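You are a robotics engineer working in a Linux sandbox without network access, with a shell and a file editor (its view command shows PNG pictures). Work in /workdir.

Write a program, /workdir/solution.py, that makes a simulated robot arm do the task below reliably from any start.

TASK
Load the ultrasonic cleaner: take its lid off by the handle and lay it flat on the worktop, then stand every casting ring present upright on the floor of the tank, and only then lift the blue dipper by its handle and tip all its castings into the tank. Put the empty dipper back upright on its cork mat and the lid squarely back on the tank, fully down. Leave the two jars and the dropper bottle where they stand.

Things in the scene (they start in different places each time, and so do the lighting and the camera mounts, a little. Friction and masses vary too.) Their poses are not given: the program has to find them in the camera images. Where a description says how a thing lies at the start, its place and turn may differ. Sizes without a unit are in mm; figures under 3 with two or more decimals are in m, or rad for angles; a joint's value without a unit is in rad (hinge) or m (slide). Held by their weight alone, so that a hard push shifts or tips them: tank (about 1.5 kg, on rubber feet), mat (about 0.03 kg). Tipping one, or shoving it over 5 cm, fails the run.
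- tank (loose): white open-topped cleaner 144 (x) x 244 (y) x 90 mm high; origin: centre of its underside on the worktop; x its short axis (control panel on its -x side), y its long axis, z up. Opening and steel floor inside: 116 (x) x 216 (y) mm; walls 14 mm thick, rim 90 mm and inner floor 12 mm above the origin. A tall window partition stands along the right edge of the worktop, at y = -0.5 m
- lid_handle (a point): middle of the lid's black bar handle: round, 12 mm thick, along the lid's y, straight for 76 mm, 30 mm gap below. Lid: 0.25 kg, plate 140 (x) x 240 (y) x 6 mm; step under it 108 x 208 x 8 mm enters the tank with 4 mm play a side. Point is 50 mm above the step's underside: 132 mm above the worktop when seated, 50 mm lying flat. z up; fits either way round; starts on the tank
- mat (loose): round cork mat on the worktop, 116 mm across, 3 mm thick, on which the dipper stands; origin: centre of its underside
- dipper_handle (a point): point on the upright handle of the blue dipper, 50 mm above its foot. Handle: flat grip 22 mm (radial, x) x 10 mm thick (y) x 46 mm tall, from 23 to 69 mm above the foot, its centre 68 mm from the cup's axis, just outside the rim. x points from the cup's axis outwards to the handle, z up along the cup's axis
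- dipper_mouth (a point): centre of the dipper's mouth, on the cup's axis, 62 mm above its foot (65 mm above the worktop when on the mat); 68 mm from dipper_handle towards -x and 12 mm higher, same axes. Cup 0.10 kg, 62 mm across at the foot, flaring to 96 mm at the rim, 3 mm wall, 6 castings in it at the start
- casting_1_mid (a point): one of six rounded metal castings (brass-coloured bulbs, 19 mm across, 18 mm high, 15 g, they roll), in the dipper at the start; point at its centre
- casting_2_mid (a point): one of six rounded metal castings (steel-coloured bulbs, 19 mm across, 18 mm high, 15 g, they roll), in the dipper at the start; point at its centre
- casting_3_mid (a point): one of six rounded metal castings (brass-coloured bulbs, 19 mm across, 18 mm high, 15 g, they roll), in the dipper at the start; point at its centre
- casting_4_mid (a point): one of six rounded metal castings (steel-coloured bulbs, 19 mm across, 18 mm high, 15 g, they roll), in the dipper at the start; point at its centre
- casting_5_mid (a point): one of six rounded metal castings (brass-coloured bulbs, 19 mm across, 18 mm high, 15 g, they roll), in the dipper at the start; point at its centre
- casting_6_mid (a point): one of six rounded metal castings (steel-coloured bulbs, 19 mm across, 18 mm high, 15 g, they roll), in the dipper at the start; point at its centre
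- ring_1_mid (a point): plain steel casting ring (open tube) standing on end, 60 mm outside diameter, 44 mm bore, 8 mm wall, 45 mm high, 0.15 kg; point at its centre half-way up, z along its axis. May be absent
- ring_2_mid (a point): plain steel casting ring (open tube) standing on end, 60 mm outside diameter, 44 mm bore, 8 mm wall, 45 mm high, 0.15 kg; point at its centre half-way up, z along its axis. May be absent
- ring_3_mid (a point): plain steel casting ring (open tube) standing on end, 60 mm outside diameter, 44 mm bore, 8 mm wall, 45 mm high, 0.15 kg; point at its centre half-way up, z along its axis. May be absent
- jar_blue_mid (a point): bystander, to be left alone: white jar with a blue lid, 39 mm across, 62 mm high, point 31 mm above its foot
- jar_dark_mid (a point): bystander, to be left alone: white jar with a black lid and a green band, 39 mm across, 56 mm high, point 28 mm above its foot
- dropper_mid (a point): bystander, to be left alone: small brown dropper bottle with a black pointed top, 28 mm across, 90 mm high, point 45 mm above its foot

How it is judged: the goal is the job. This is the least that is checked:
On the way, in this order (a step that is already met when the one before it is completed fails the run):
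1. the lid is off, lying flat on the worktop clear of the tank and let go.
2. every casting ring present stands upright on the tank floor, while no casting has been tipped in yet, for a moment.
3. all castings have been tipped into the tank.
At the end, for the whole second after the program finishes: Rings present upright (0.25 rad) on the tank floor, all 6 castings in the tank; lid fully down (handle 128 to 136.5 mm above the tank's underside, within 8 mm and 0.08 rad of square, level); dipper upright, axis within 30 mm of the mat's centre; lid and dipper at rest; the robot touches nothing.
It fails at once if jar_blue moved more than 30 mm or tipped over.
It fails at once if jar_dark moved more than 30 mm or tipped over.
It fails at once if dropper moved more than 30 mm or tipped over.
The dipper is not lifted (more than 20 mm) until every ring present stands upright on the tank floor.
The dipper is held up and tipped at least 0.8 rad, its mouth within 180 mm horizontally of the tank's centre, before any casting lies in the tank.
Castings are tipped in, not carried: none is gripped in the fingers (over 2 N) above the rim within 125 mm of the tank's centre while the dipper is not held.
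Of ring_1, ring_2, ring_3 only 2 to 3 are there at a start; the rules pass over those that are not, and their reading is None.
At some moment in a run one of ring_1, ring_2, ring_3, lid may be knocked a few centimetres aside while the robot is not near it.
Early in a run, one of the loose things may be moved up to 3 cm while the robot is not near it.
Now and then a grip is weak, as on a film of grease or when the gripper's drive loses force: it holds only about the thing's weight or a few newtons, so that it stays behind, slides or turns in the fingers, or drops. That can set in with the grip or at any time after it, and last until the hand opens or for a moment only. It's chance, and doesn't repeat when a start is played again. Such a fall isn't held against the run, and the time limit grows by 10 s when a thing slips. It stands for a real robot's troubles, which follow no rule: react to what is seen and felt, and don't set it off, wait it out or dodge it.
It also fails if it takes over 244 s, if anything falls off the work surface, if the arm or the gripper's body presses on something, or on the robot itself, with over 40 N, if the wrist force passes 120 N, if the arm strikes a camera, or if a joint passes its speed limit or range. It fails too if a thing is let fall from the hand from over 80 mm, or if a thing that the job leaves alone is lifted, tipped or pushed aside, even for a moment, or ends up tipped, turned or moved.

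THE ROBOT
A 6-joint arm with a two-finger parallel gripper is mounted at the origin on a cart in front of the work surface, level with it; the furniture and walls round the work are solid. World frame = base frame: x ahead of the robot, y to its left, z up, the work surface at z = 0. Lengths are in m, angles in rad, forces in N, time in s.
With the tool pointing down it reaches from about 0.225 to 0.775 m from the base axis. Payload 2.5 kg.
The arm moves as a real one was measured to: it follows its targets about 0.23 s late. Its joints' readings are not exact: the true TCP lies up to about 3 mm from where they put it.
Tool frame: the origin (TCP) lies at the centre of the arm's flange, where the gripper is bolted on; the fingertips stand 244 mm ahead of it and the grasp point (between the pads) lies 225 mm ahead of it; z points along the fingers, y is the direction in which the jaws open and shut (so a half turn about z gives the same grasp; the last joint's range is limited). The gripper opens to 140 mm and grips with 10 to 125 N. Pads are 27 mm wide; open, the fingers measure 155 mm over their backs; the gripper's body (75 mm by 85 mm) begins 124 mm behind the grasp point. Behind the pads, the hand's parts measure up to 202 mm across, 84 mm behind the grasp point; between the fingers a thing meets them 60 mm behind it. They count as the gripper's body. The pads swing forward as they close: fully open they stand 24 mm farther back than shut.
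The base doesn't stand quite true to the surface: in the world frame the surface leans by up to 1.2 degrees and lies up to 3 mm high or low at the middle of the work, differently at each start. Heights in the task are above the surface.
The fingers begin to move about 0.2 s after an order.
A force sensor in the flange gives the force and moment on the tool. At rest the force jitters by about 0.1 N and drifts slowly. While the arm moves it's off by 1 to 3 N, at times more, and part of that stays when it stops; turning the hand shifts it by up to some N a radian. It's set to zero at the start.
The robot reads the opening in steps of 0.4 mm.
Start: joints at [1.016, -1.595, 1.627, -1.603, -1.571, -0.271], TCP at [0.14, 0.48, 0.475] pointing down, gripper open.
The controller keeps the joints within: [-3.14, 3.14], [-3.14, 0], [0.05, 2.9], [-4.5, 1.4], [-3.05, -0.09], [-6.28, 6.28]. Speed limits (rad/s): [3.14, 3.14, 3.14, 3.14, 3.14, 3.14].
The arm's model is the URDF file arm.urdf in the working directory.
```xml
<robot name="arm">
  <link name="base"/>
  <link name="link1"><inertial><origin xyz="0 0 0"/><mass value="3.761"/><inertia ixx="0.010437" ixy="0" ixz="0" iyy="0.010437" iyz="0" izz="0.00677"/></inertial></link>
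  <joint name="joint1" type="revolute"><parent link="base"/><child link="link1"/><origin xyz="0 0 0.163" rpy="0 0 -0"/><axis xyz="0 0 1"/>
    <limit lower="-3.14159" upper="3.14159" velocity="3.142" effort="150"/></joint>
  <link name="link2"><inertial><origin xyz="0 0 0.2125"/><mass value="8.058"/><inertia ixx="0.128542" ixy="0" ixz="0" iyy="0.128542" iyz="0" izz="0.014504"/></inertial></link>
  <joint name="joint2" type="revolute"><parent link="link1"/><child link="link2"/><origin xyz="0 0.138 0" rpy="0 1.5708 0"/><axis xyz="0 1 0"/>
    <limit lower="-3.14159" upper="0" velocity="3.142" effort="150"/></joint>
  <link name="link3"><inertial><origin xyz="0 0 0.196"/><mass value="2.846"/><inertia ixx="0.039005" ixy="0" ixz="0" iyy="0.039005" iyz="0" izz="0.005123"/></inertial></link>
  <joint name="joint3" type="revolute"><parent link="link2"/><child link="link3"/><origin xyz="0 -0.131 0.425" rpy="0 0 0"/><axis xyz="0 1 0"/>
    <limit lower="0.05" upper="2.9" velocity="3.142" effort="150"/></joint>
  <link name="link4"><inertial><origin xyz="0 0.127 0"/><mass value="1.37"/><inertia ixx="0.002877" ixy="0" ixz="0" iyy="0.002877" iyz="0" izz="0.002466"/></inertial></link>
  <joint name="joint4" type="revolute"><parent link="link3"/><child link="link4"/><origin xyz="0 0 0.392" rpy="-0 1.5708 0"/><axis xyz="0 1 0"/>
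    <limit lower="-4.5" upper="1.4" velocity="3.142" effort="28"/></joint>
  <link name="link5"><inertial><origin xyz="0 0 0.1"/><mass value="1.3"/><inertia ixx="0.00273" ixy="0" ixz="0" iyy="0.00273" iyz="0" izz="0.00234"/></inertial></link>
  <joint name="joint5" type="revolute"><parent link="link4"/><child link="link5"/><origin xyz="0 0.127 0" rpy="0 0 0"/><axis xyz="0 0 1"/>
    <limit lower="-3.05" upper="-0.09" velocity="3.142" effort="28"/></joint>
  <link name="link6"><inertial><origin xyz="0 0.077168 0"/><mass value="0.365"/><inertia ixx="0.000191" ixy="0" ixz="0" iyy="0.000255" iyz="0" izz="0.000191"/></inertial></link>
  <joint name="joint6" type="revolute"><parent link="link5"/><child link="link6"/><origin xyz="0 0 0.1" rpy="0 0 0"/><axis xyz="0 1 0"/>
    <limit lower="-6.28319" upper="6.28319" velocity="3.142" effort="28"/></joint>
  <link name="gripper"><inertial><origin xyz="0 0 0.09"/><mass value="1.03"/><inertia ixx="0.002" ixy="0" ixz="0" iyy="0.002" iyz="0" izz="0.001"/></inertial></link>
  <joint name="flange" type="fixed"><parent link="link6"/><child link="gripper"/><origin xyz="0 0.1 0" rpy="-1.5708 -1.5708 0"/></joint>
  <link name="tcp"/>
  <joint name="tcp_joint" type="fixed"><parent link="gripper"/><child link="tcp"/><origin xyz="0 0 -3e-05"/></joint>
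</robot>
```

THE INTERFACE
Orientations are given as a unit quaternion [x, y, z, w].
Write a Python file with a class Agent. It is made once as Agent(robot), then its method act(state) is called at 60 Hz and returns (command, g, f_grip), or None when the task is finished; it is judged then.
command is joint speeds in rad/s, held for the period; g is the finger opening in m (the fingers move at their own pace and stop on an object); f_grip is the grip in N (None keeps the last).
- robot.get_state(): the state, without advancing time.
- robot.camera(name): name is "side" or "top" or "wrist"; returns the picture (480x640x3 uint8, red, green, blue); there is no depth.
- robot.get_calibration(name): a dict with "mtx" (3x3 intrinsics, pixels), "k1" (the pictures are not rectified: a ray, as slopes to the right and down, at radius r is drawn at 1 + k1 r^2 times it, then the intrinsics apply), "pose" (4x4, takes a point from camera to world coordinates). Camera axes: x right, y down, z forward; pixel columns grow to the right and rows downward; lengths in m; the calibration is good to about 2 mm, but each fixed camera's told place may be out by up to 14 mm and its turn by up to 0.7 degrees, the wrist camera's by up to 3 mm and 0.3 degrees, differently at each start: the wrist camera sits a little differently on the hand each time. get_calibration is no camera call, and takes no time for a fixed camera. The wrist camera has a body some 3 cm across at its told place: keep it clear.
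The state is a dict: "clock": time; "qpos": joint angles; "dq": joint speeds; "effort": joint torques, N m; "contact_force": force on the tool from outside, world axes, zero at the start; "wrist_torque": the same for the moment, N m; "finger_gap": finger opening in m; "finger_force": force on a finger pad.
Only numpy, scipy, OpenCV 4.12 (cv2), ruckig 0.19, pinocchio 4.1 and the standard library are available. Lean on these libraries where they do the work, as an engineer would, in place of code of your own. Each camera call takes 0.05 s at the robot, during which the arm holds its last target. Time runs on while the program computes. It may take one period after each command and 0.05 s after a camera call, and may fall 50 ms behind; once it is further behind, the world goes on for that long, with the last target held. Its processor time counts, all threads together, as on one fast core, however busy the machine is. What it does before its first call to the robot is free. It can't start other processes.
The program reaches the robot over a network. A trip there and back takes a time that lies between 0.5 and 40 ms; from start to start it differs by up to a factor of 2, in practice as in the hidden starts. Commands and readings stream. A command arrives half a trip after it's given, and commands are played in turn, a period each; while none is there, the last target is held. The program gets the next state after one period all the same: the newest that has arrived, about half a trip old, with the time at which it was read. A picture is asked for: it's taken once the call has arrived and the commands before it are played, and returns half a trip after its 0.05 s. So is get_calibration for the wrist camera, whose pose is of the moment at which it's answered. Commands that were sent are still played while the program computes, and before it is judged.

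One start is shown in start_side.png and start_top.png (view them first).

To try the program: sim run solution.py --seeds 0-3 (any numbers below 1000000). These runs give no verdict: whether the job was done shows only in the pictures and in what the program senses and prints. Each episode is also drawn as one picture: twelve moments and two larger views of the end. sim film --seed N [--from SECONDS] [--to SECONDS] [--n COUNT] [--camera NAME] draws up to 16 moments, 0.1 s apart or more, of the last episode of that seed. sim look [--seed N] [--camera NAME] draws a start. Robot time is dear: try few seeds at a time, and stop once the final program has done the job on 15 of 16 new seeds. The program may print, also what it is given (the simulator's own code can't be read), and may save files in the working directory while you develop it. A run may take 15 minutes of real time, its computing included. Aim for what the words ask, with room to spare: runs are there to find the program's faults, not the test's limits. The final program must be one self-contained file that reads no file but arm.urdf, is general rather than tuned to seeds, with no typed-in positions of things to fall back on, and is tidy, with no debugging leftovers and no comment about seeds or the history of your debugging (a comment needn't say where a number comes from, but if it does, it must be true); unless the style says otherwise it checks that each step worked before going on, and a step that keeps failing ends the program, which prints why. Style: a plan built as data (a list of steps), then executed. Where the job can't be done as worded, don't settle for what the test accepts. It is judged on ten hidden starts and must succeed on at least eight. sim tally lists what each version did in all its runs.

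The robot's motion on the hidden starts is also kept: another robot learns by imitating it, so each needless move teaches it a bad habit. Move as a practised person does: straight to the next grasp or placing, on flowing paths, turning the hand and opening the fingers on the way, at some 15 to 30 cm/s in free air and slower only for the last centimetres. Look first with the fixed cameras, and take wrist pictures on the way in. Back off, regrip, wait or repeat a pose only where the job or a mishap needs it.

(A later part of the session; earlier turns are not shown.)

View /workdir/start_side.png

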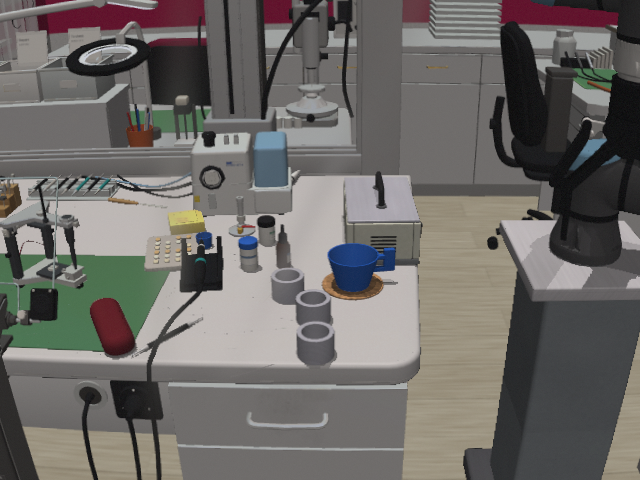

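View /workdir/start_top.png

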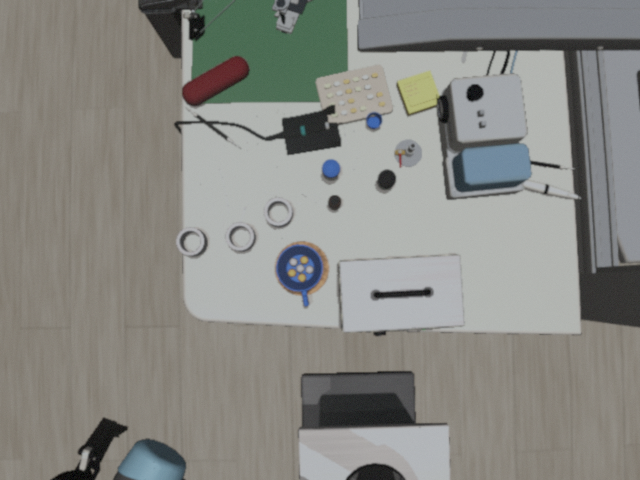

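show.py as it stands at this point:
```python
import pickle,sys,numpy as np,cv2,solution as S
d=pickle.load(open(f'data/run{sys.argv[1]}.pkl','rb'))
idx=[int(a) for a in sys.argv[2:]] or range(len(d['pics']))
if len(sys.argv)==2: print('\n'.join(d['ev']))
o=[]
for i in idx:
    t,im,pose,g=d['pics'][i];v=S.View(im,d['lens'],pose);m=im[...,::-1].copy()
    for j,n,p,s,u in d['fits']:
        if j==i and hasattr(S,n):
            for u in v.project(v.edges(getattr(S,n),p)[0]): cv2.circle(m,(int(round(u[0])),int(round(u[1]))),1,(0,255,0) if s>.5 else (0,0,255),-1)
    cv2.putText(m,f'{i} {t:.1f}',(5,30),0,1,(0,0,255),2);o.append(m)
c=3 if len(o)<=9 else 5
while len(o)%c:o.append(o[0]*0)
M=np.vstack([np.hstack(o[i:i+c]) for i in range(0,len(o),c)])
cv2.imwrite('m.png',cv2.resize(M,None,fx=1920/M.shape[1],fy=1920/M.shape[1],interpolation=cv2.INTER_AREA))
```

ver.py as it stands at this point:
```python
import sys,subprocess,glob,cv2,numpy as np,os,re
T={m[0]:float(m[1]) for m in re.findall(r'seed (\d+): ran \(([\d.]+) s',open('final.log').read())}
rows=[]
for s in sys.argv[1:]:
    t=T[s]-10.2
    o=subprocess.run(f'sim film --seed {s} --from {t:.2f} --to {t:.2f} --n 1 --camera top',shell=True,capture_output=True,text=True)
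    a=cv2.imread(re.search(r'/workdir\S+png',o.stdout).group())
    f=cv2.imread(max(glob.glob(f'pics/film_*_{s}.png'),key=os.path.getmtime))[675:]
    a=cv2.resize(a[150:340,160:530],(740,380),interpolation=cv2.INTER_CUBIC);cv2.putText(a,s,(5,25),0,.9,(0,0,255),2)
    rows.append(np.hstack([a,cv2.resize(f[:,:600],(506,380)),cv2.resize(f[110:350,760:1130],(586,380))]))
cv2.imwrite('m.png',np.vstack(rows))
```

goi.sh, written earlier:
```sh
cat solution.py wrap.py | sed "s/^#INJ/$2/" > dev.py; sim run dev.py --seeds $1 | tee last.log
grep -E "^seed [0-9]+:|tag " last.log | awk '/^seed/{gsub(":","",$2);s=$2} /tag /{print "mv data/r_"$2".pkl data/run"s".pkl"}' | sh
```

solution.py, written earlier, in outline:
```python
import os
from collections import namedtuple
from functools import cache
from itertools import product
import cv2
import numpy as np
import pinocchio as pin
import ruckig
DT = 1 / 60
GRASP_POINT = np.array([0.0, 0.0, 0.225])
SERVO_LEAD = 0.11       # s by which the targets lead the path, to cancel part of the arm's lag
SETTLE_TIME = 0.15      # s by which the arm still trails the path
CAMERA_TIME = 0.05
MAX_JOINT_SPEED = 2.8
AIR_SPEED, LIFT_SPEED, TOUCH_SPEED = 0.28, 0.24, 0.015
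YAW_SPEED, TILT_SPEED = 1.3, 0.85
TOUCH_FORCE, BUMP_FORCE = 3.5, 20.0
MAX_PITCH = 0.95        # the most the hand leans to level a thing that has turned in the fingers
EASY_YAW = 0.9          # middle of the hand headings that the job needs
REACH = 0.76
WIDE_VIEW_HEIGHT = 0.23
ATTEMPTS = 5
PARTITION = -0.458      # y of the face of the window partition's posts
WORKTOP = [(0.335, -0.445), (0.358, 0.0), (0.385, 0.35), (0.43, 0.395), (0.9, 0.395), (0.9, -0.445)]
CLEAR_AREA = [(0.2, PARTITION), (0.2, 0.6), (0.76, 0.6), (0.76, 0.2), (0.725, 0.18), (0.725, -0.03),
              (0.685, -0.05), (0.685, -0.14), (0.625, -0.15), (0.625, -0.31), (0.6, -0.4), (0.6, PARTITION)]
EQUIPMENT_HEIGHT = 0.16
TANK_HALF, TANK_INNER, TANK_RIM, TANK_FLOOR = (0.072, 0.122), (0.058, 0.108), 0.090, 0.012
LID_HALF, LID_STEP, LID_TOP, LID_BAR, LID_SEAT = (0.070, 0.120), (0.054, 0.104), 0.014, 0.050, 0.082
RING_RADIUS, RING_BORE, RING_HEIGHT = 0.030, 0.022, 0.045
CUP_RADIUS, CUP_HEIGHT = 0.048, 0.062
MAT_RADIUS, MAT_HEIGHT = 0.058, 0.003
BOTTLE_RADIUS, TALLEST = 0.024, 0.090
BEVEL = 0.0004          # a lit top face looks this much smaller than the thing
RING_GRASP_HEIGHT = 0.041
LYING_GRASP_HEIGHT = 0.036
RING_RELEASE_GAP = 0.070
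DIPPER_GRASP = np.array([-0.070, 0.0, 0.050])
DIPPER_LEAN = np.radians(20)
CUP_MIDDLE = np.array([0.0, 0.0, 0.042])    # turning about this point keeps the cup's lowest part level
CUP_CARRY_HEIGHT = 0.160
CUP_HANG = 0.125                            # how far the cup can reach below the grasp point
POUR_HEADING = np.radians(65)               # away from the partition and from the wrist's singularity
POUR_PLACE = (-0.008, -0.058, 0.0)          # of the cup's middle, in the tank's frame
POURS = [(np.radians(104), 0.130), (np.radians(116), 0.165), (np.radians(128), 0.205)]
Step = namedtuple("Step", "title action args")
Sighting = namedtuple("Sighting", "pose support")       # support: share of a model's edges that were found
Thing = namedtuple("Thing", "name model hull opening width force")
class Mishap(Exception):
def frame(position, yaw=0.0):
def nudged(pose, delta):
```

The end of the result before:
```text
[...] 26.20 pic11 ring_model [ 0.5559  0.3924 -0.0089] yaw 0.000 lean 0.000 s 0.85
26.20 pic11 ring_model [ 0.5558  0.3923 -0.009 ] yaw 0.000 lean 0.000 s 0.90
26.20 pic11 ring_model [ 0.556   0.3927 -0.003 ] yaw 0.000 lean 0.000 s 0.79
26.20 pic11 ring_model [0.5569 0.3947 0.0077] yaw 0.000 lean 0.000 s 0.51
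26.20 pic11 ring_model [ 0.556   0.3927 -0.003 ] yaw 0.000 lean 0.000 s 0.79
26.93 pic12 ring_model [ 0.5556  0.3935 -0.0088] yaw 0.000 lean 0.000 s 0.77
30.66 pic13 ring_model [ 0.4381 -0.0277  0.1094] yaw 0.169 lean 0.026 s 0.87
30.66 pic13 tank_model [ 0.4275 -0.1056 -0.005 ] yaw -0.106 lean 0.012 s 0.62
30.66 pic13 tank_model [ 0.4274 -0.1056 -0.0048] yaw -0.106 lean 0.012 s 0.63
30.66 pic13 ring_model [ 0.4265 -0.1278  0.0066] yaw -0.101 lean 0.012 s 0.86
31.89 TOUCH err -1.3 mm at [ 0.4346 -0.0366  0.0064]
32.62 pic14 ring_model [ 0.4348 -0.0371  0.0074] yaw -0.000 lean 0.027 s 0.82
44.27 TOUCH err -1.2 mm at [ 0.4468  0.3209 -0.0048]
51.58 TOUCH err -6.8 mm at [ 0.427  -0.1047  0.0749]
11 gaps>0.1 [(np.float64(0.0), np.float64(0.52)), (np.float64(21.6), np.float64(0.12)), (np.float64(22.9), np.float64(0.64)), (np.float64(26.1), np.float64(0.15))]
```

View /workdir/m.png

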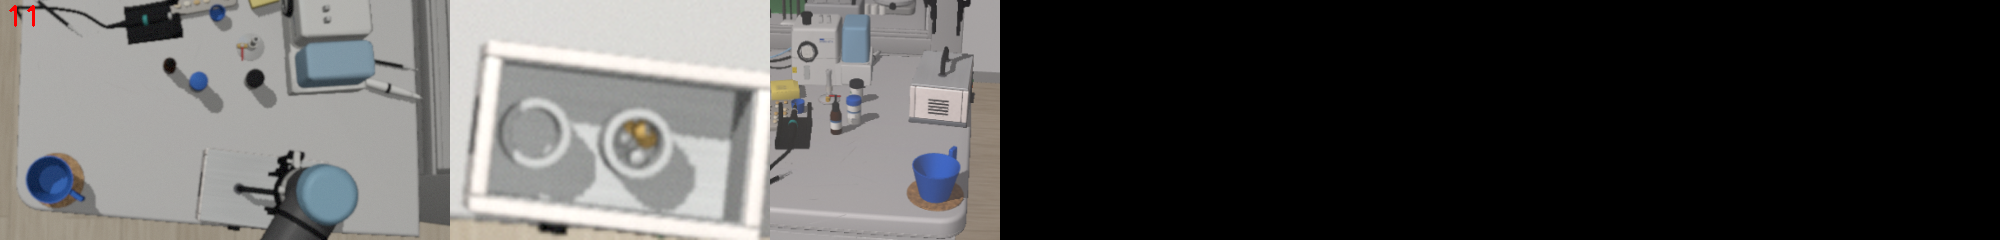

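```bash
cd /workdir; sh goi.sh 11 "INWARD={'2310e2':(0,0.0,-0.092)};_Base.tip_castings=lambda s:1\/0"; python show.py 11 | grep -E "ring|tank|TOUCH" | awk '$NF>0.45 || /TOUCH/' | cut -c1-100; python - <<'E'
import pickle,cv2,numpy as np
d=pickle.load(open('data/run11.pkl','rb'));cv2.imwrite('m.png',np.hstack([p[1][...,::-1] for p in d['pics'][-3:]]))
E
```

View /workdir/m.png

```text
seed 11: ran (27.24 s, 0.38 s of it while the program computed)
  peaks (forces smoothed over 0.04 s; joint_speed as a share of its limit): {'wrist_N': 16.43, 'joint_speed': 0.55}
  printed:
    Traceback (most recent call last):
      File "/workdir/dev.py", line 1607, in act
        try: r=super().act(st)
               ~~~~~~~~~~~^^^^
      File "/workdir/dev.py", line 824, in act
        next(self.job)
        ~~~~^^^^^^^^^^
      File "/workdir/dev.py", line 847, in execute
        plan[:0] = (yield from step.action(*step.args)) or []
                               ~~~~~~~~~~~^^^^^^^^^^^^
      File "/workdir/dev.py", line 1572, in <lambda>
        INWARD={'2310e2':(0,0.0,-0.092)};_Base.tip_castings=lambda s:1/0
                                                                     ~^~
    ZeroDivisionError: division by zero
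    
    tag 2310e2
seed 11 drawn, picture: /workdir/pics/film_96_11.png
1 run
1.92 pic0 ring_model [ 0.5578  0.3825 -0.0027] yaw 0.000 lean 0.000 s 0.68
8.21 TOUCH err -6.1 mm at [ 0.476   0.128  -0.0088]
10.36 pic5 ring_model [ 0.621   0.2598 -0.0066] yaw 0.000 lean 0.000 s 0.60
13.84 pic6 ring_model [ 0.4345 -0.1203  0.1088] yaw -0.001 lean 0.027 s 0.89
13.84 pic6 tank_model [ 0.4273 -0.1063 -0.0043] yaw -0.102 lean 0.010 s 0.48
13.84 pic6 tank_model [ 0.4265 -0.1076 -0.0057] yaw -0.099 lean 0.010 s 0.59
15.06 TOUCH err -1.1 mm at [ 0.4251 -0.1277  0.0069]
15.79 pic7 ring_model [ 0.4255 -0.128   0.0084] yaw -0.000 lean 0.027 s 0.87
17.80 pic8 ring_model [ 0.5588  0.3815 -0.008 ] yaw -0.000 lean 0.000 s 0.64
21.88 pic9 ring_model [ 0.4313 -0.0939  0.1088] yaw 0.170 lean 0.025 s 0.82
21.88 pic9 tank_model [ 0.4273 -0.1071 -0.0049] yaw -0.108 lean 0.010 s 0.63
21.88 pic9 tank_model [ 0.4272 -0.1073 -0.0051] yaw -0.106 lean 0.010 s 0.64
23.03 pic10 ring_model [ 0.4186 -0.2003  0.1846] yaw 0.174 lean 0.029 s 0.77
23.03 pic10 ring_model [ 0.4251 -0.1274  0.0066] yaw -0.103 lean 0.011 s 0.92
23.03 pic10 ring_model [ 0.4251 -0.1274  0.0064] yaw -0.103 lean 0.011 s 0.92
23.03 pic10 ring_model [ 0.4251 -0.1274  0.0064] yaw -0.103 lean 0.011 s 0.92
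23.03 pic10 ring_model [ 0.4251 -0.1274  0.0066] yaw -0.103 lean 0.011 s 0.92
25.10 TOUCH err -1.6 mm at [ 0.4346 -0.0362  0.0066]
25.83 pic11 ring_model [ 0.4347 -0.0364  0.0078] yaw -0.000 lean 0.026 s 0.82
```

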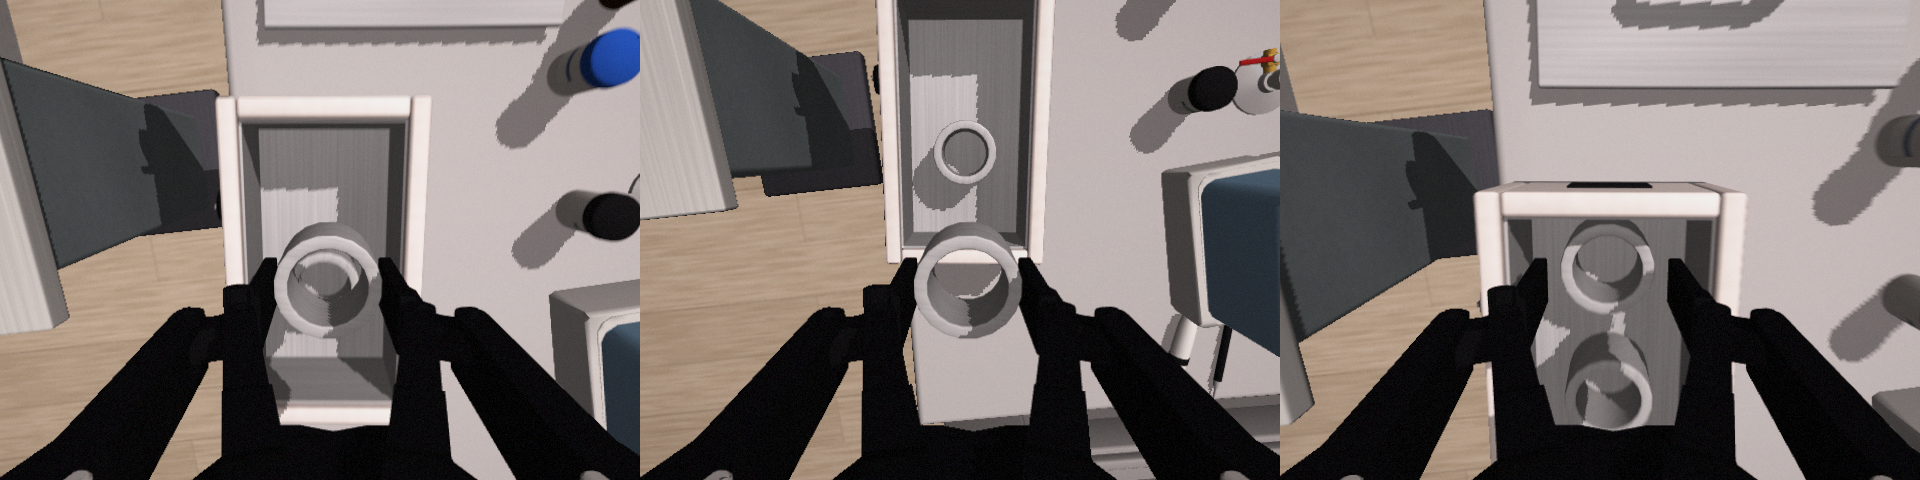

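```bash
cd /workdir; awk 'length>120' solution.py; md5sum solution.py; : > final.log; sim run solution.py --seeds 200-203 | tee -a final.log | grep -v drawn; sim tally | tail -1; python ver.py 200 201 202 203
```

View /workdir/m.png

```text
574c8c3e8c4a006c16afbfaa0fbe3da2  solution.py
seed 200: ran (46.39 s, 0.48 s of it while the program computed)
  peaks (forces smoothed over 0.04 s; joint_speed as a share of its limit): {'wrist_N': 16.78, 'joint_speed': 0.78}
  printed:
    10.6 s, stand ring 1 in the tank: the ring is not where it was expected
    Done.
seed 201: ran (50.95 s, 0.42 s of it while the program computed)
  peaks (forces smoothed over 0.04 s; joint_speed as a share of its limit): {'wrist_N': 15.51, 'joint_speed': 0.71}
  printed:
    Done.
seed 202: ran (49.91 s, 0.54 s of it while the program computed)
  peaks (forces smoothed over 0.04 s; joint_speed as a share of its limit): {'wrist_N': 14.05, 'joint_speed': 0.64}
  printed:
    Done.
seed 203: ran (53.29 s, 0.29 s of it while the program computed)
  peaks (forces smoothed over 0.04 s; joint_speed as a share of its limit): {'wrist_N': 14.4, 'joint_speed': 0.45}
  printed:
    45.3 s, put the lid on the tank: the lid slipped from the fingers
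    Done.
4 run
version 24, solution.py as it stands: 4 runs, on seeds 200-203; peak wrist force 17 N, highest fall 74 mm, largest shift of a thing to be left alone 0 mm
```

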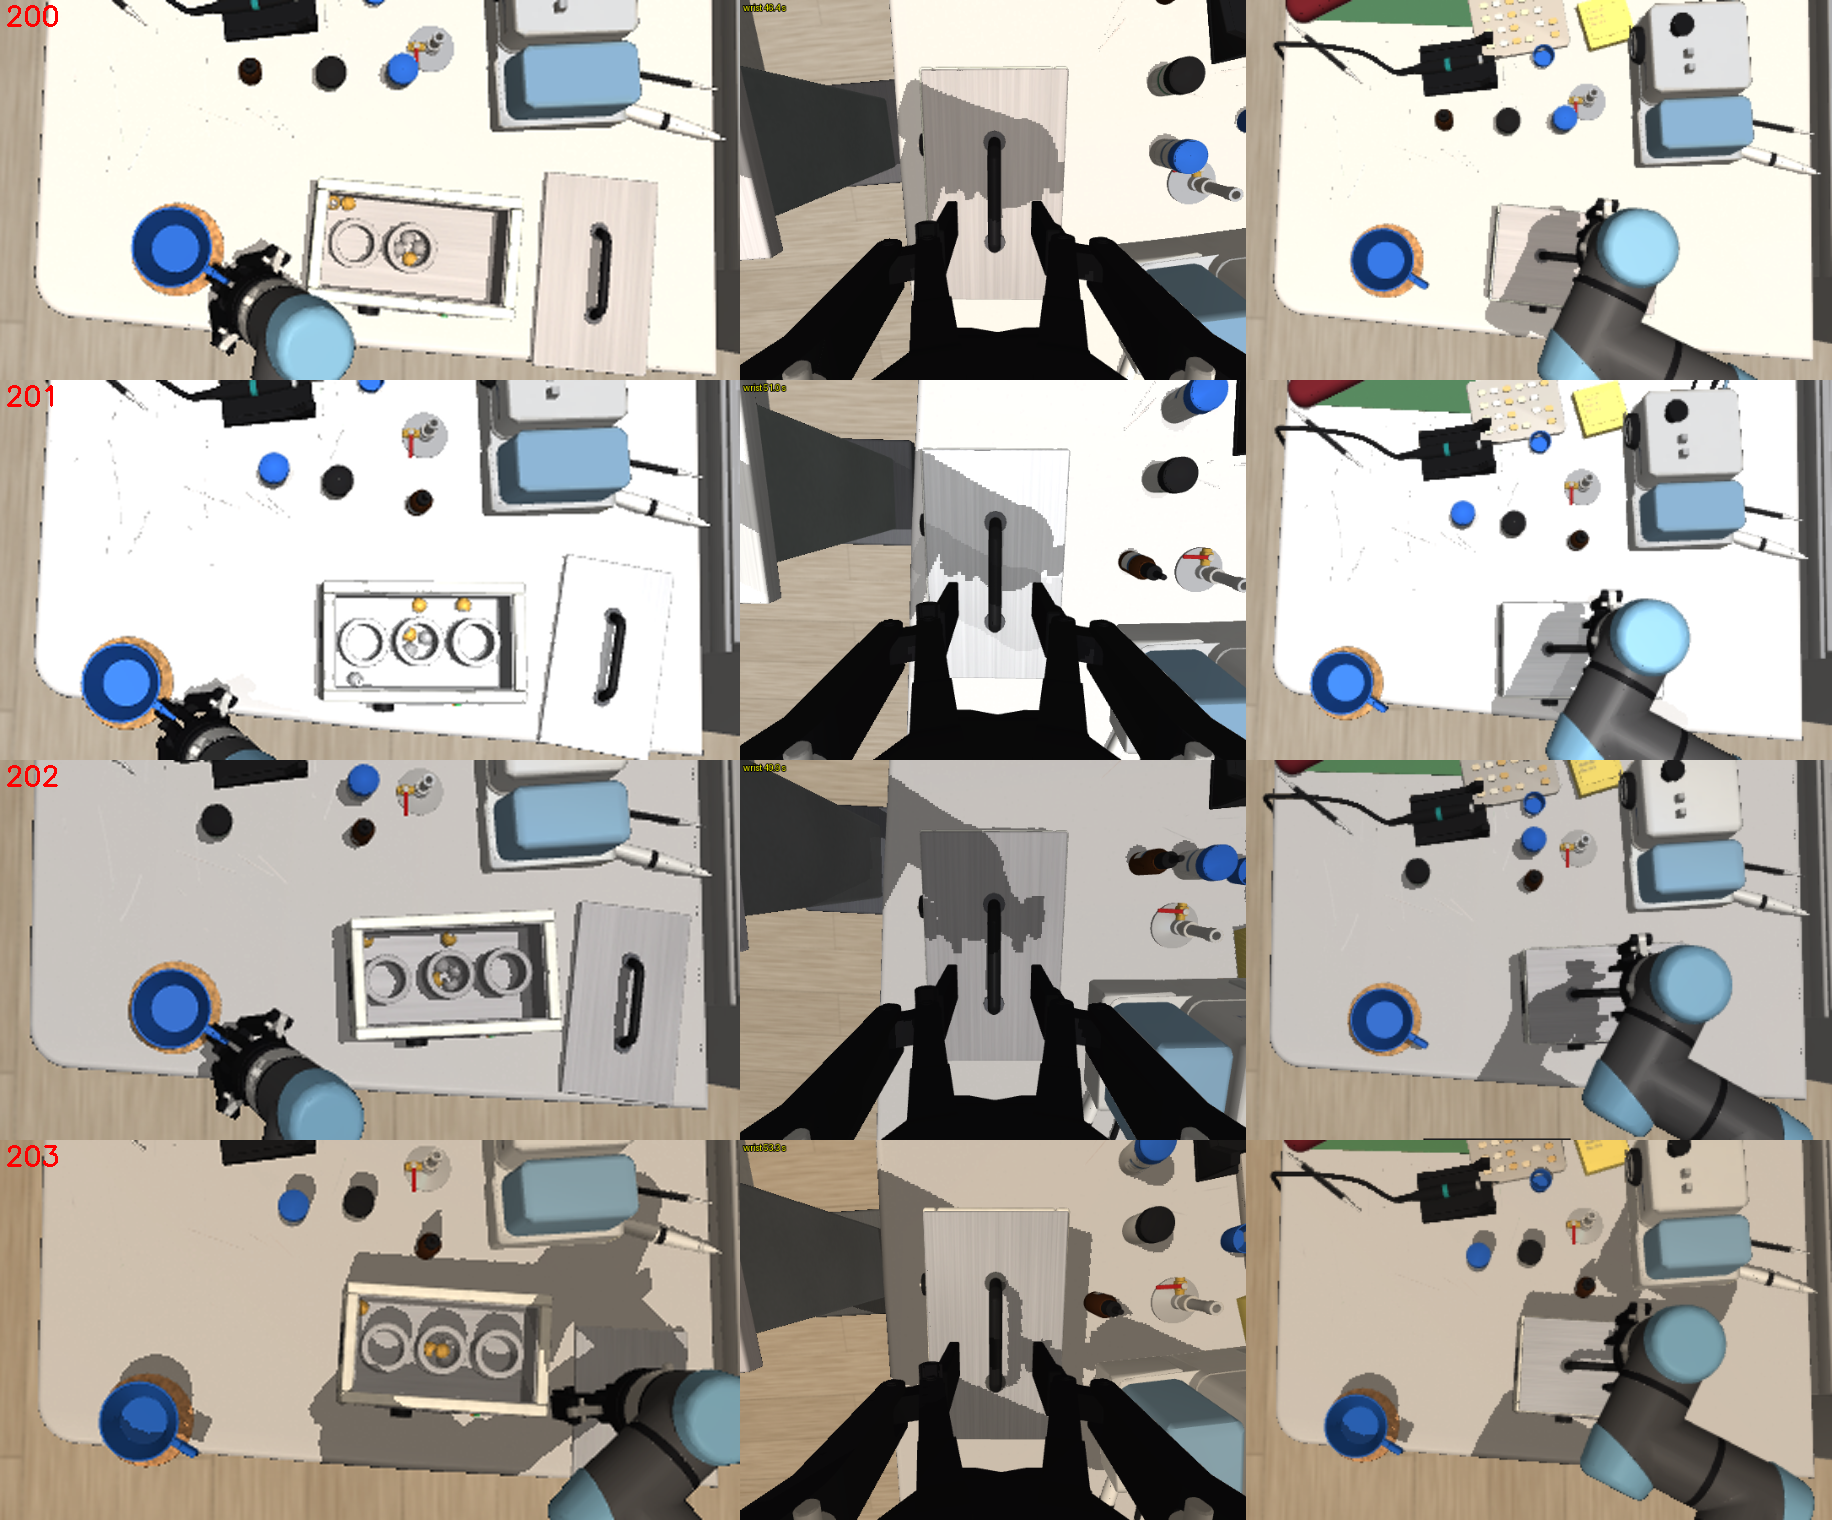

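```bash
cd /workdir; sim run solution.py --seeds 204-207 | tee -a final.log | grep -v drawn; sim tally | tail -1; python ver.py 204 205 206 207
```

View /workdir/m.png

```text
seed 204: ran (41.65 s, 0.47 s of it while the program computed)
  peaks (forces smoothed over 0.04 s; joint_speed as a share of its limit): {'wrist_N': 14.69, 'joint_speed': 0.79}
  printed:
    Done.
seed 205: ran (63.04 s, 0.57 s of it while the program computed)
  peaks (forces smoothed over 0.04 s; joint_speed as a share of its limit): {'wrist_N': 18.97, 'joint_speed': 0.41}
  printed:
    19.0 s, stand ring 2 in the tank: a ring in the tank has been knocked into the way
    Done.
seed 206: ran (48.15 s, 0.47 s of it while the program computed)
  peaks (forces smoothed over 0.04 s; joint_speed as a share of its limit): {'wrist_N': 16.62, 'joint_speed': 0.66}
  printed:
    46.0 s, put the lid on the tank: the lid is not fully down
    Done.
seed 207: stopped at 1.84 s: the arm or the gripper's body pressed on something with over 40 N (arm upper on trunking_c0) (1.84 s, 0.42 s of it while the program computed)
  peaks (forces smoothed over 0.04 s; joint_speed as a share of its limit): {'wrist_N': 1.23, 'joint_speed': 0.33}
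4 run
version 24, solution.py as it stands: 8 runs, on seeds 200-207; peak wrist force 19 N, highest fall 89 mm, largest shift of a thing to be left alone 0 mm
Traceback (most recent call last):
  File "/workdir/ver.py", line 5, in <module>
    t=T[s]-10.2
      ~^^^
KeyError: '207'
```

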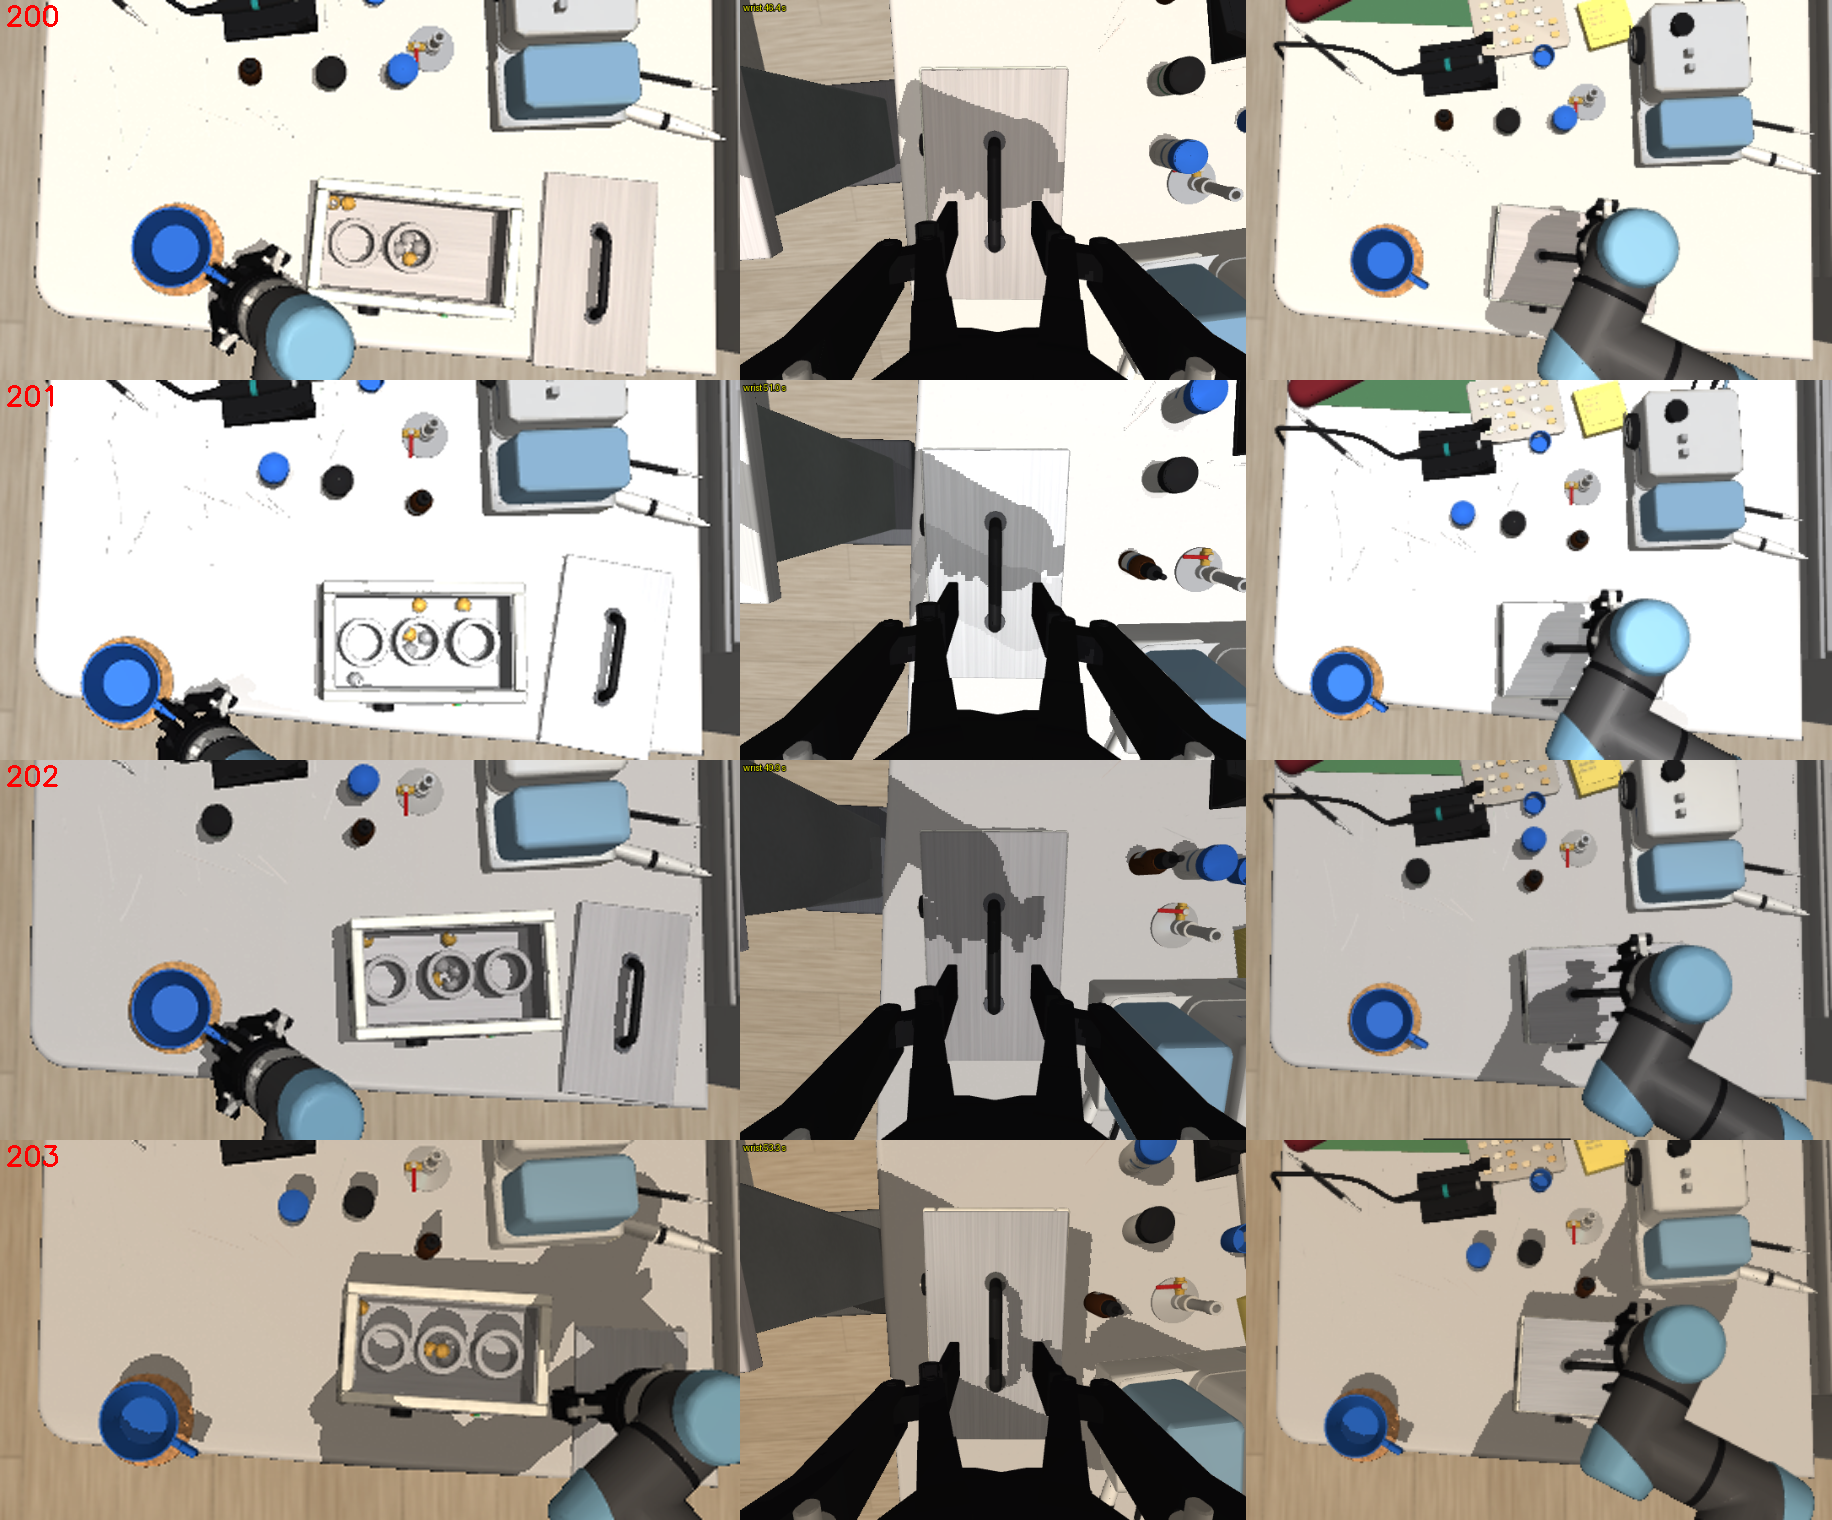

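```bash
cd /workdir; python ver.py 204 205 206
```

View /workdir/m.png

```bash
cd /workdir; cp $(ls -t pics/film_*_207.png | head -1) m2.png
```

View /workdir/m2.png

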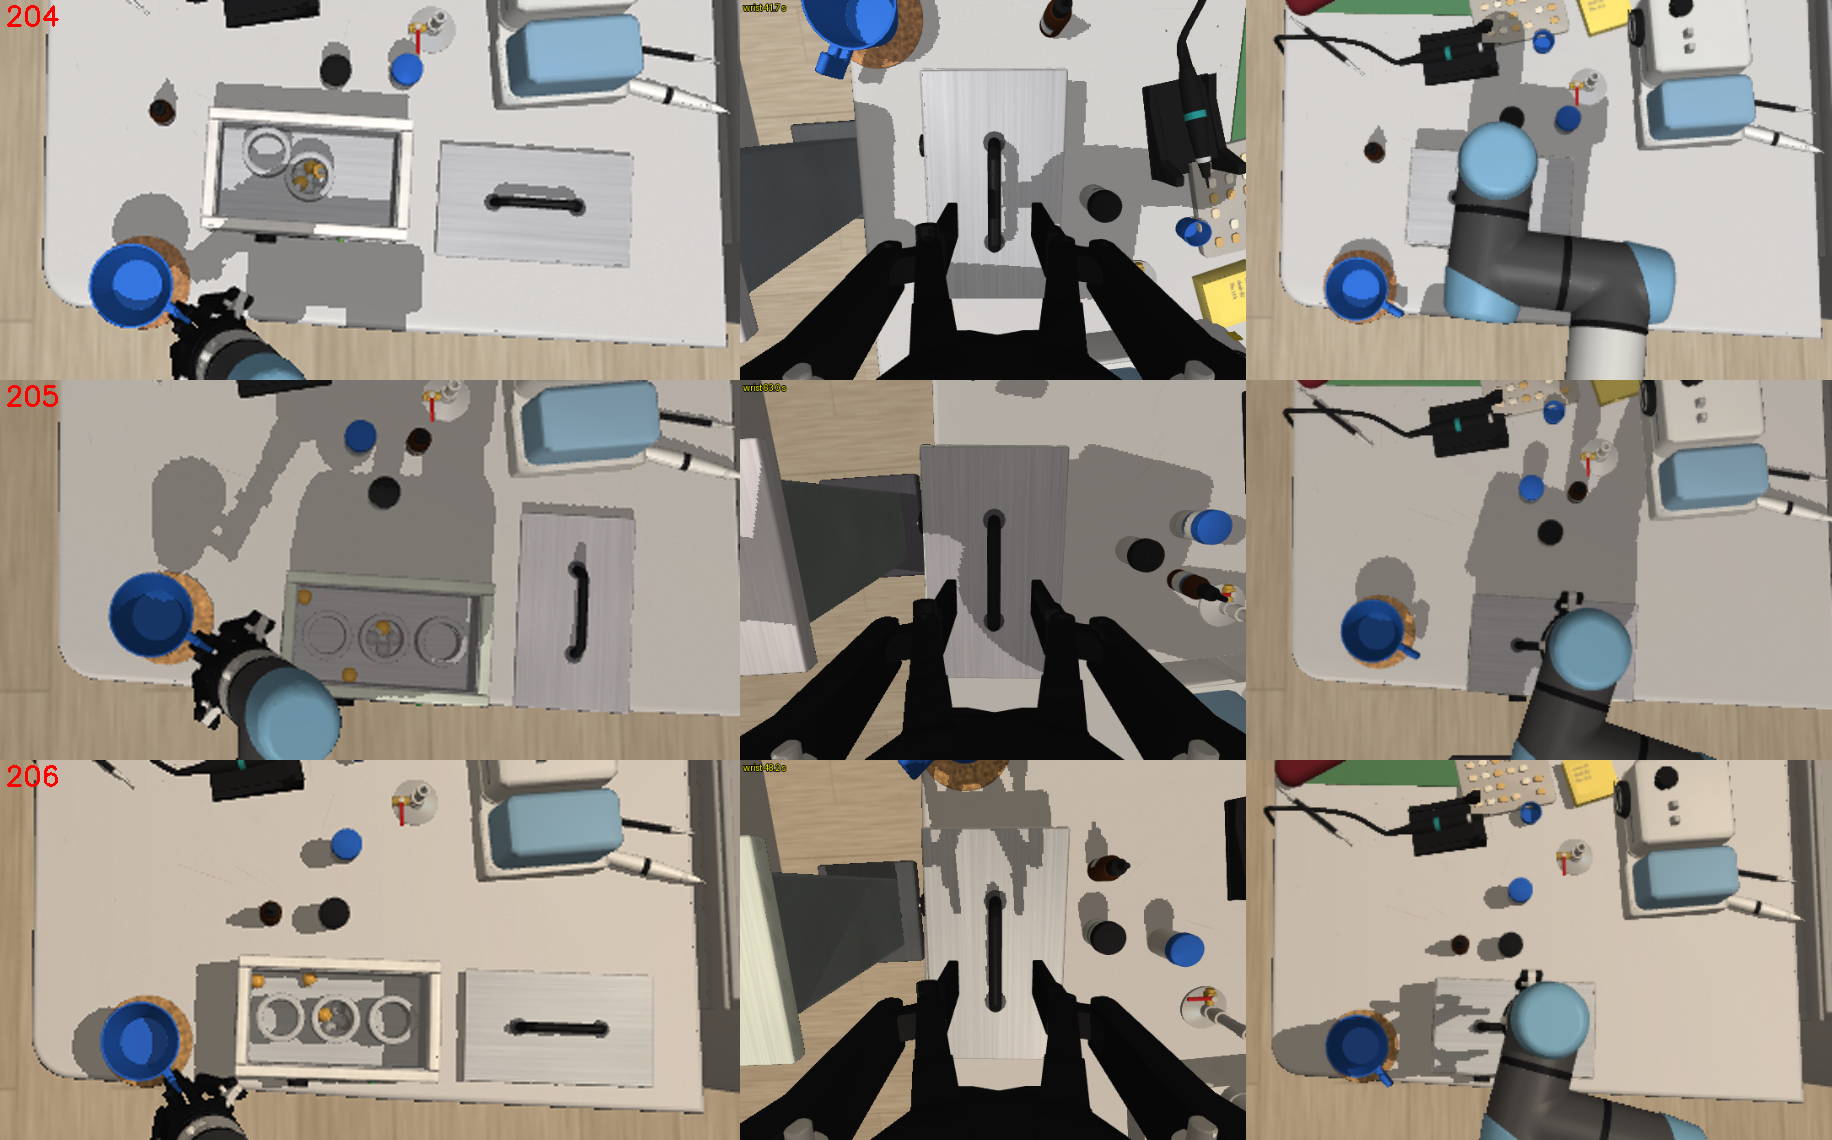

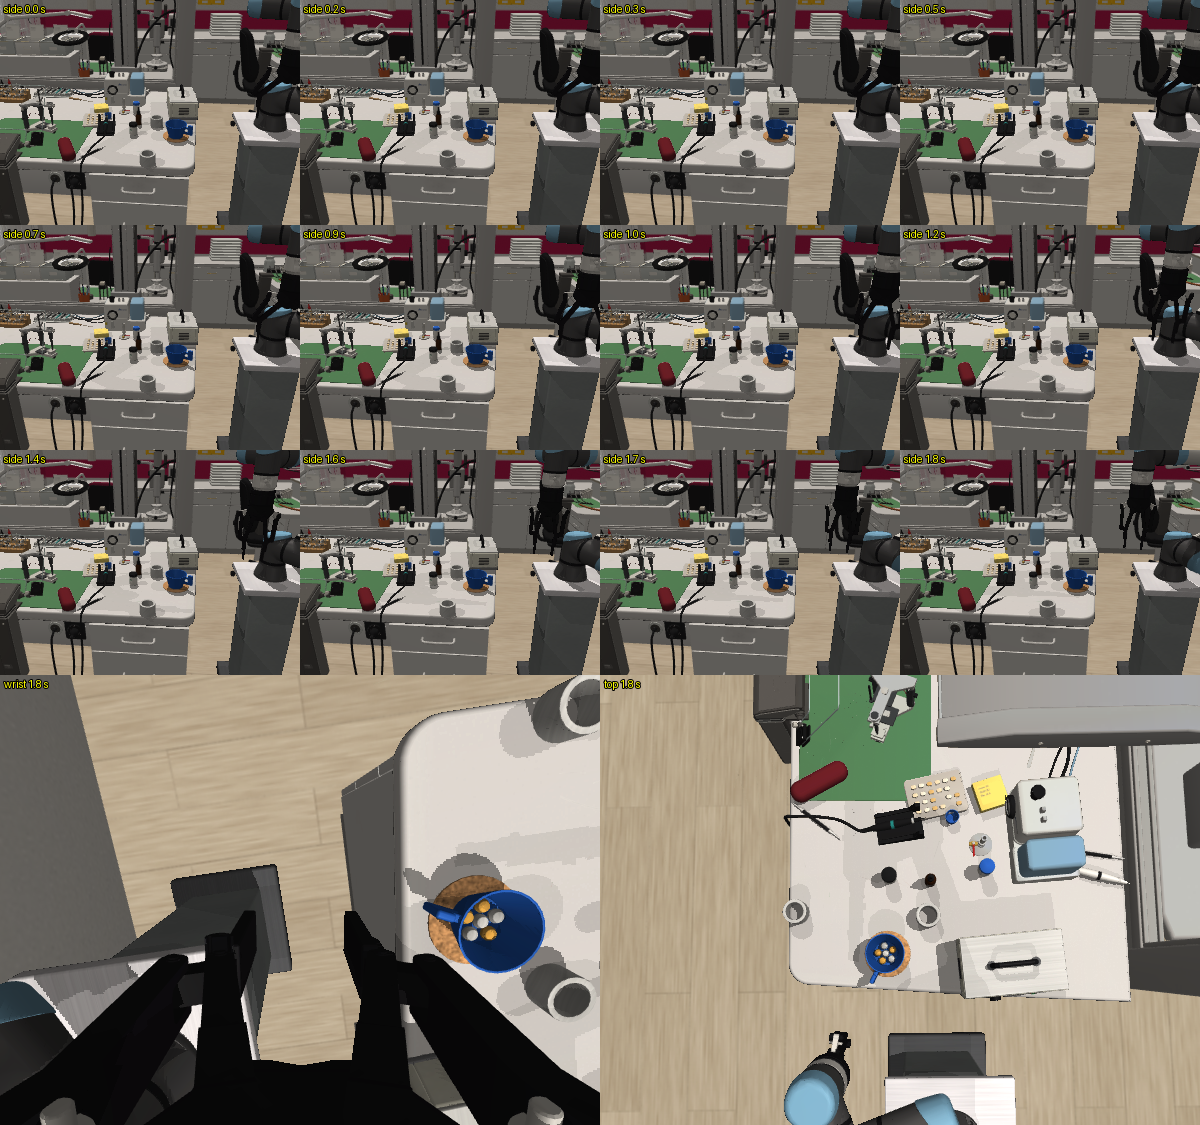

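```bash
cd /workdir; cat > t15.py <<'E'
import pickle,numpy as np,glob
from solution import *
np.set_printoptions(precision=3,suppress=True)
A=Arm()
def elbow(q):
    pin.forwardKinematics(A.model,A.data,np.asarray(q));return apply(A.data.oMi[2].homogeneous,(0,0,.425)),A.data.oMi[3].translation.copy()
q0=[1.016,-1.595,1.627,-1.603,-1.571,-0.271];print('start',elbow(q0))
for f in sorted(glob.glob('data/run*.pkl')):
    d=pickle.load(open(f,'rb'));Q=np.array([l[0]['qpos'] for l in d['log']]);T=np.array([l[0]['clock'] for l in d['log']])
    E=np.array([elbow(q)[0] for q in Q]);o=[]
    for m in (T<4,T>=4):
        if m.any():
            i=np.where(m)[0][E[m,0].argmin()];o.append(f"t {T[i]:.1f} elbow {E[i]} q {Q[i,:3]}")
    print(f,*o,sep=' | ')
A.start(q0);A.swing_to(np.array([.41,-.17]),1.65)
for k in range(120):
    A.joint_speeds()
    if k%6==0:print(round(k/60,2),A.hand,elbow(A.joints)[0],A.joints[:3])
E
python t15.py
```

View /workdir/start_side.png

```text
start (array([-0.123,  0.064,  0.588]), array([-0.011, -0.005,  0.588]))
data/run0.pkl | t 2.3 elbow [-0.171  0.074  0.569] q [ 0.425 -1.869  1.994] | t 29.6 elbow [-0.086  0.13   0.582] q [ 0.097 -1.744  2.035]
data/run1.pkl | t 1.8 elbow [-0.132  0.07   0.584] q [ 0.68  -1.709  1.877] | t 33.7 elbow [-0.125  0.108  0.578] q [ 0.277 -1.787  2.156]
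data/run10.pkl | t 1.8 elbow [-0.169  0.072  0.571] q [ 0.45  -1.858  1.847] | t 33.6 elbow [-0.125  0.163  0.56 ] q [-0.182 -1.938  2.229]
data/run101.pkl | t 1.9 elbow [-0.207  0.081  0.55 ] q [ 0.296 -1.995  1.932] | t 39.5 elbow [-0.094  0.141  0.576] q [-0.033 -1.806  2.151]
data/run11.pkl | t 1.9 elbow [-0.21   0.083  0.549] q [ 0.282 -2.005  1.937] | t 6.1 elbow [-0.01   0.142  0.586] q [-0.189 -1.657  1.918]
data/run111.pkl | t 1.8 elbow [-0.183  0.075  0.564] q [ 0.384 -1.91   1.881] | t 32.3 elbow [-0.196  0.099  0.552] q [ 0.215 -1.983  2.247]
data/run12.pkl | t 1.6 elbow [-0.151  0.068  0.578] q [ 0.559 -1.789  1.796] | t 31.3 elbow [-0.179  0.108  0.558] q [ 0.177 -1.95   2.279]
data/run13.pkl | t 1.7 elbow [-0.172  0.072  0.569] q [ 0.437 -1.87   1.855] | t 33.2 elbow [-0.092  0.127  0.581] q [ 0.131 -1.746  2.046]
data/run14.pkl | t 1.9 elbow [-0.188  0.075  0.562] q [ 0.37  -1.925  1.891] | t 35.7 elbow [-0.211  0.103  0.543] q [ 0.173 -2.036  2.275]
data/run2.pkl | t 1.9 elbow [-0.187  0.076  0.562] q [ 0.37  -1.923  1.889] | t 25.9 elbow [-0.085  0.128  0.583] q [ 0.133 -1.731  2.077]
data/run3.pkl | t 2.1 elbow [-0.188  0.077  0.561] q [ 0.356 -1.93   2.042] | t 35.5 elbow [-0.179  0.125  0.553] q [ 0.076 -1.98   2.282]
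data/run4.pkl | t 1.9 elbow [-0.185  0.076  0.563] q [ 0.37  -1.918  2.03 ] | t 25.4 elbow [-0.143  0.119  0.569] q [ 0.143 -1.868  2.124]
data/run5.pkl | t 1.8 elbow [-0.192  0.076  0.559] q [ 0.356 -1.941  1.9  ] | t 33.4 elbow [-0.118  0.138  0.572] q [ 0.004 -1.85   2.172]
data/run6.pkl | t 1.9 elbow [-0.202  0.08   0.553] q [ 0.312 -1.977  1.921] | t 38.8 elbow [-0.063  0.14   0.583] q [-0.031 -1.73   2.025]
data/run7.pkl | t 1.9 elbow [-0.184  0.075  0.563] q [ 0.384 -1.913  1.883] | t 32.9 elbow [-0.115  0.131  0.574] q [ 0.06  -1.825  2.15 ]
data/run8.pkl | t 2.0 elbow [-0.192  0.08   0.558] q [ 0.328 -1.946  2.052] | t 26.8 elbow [-0.169  0.109  0.562] q [ 0.185 -1.922  2.177]
data/run9.pkl | t 1.5 elbow [-0.148  0.068  0.579] q [ 0.581 -1.776  1.786] | t 47.4 elbow [-0.166  0.135  0.555] q [ 0.018 -1.965  2.31 ]
0.0 [0.14  0.48  0.25  1.287 0.   ] [-0.123  0.064  0.588] [ 1.016 -1.595  1.627]
0.1 [0.14  0.478 0.25  1.288 0.   ] [-0.123  0.063  0.588] [ 1.013 -1.598  1.63 ]
0.2 [0.144 0.47  0.25  1.292 0.   ] [-0.126  0.059  0.588] [ 0.998 -1.615  1.646]
0.3 [0.15  0.454 0.25  1.301 0.   ] [-0.132  0.052  0.587] [ 0.967 -1.647  1.676]
0.4 [0.16  0.431 0.25  1.314 0.   ] [-0.141  0.042  0.585] [ 0.92  -1.693  1.717]
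0.5 [0.171 0.405 0.25  1.329 0.   ] [-0.152  0.034  0.582] [ 0.862 -1.743  1.76 ]
0.6 [0.182 0.379 0.25  1.343 0.   ] [-0.164  0.029  0.578] [ 0.8   -1.792  1.798]
0.7 [0.192 0.354 0.25  1.358 0.   ] [-0.176  0.027  0.573] [ 0.733 -1.838  1.832]
0.8 [0.203 0.328 0.25  1.372 0.   ] [-0.188  0.029  0.568] [ 0.661 -1.883  1.863]
0.9 [0.214 0.302 0.25  1.386 0.   ] [-0.199  0.034  0.562] [ 0.584 -1.924  1.889]
1.0 [0.225 0.276 0.25  1.401 0.   ] [-0.208  0.043  0.556] [ 0.502 -1.961  1.912]
1.1 [0.235 0.25  0.25  1.415 0.   ] [-0.216  0.056  0.55 ] [ 0.415 -1.995  1.931]
1.2 [0.246 0.224 0.25  1.43  0.   ] [-0.22   0.071  0.545] [ 0.325 -2.024  1.947]
1.3 [0.257 0.198 0.25  1.444 0.   ] [-0.221  0.089  0.541] [ 0.232 -2.047  1.959]
1.4 [0.268 0.173 0.25  1.459 0.   ] [-0.218  0.109  0.537] [ 0.139 -2.064  1.967]
1.5 [0.278 0.147 0.25  1.473 0.   ] [-0.211  0.129  0.535] [ 0.045 -2.075  1.972]
1.6 [0.289 0.121 0.25  1.488 0.   ] [-0.2    0.147  0.534] [-0.046 -2.078  1.974]
1.7 [0.3   0.095 0.25  1.502 0.   ] [-0.185  0.164  0.535] [-0.133 -2.075  1.972]
1.8 [0.311 0.069 0.25  1.516 0.   ] [-0.167  0.178  0.537] [-0.215 -2.065  1.967]
1.9 [0.321 0.043 0.25  1.531 0.   ] [-0.147  0.188  0.541] [-0.292 -2.048  1.959]
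```

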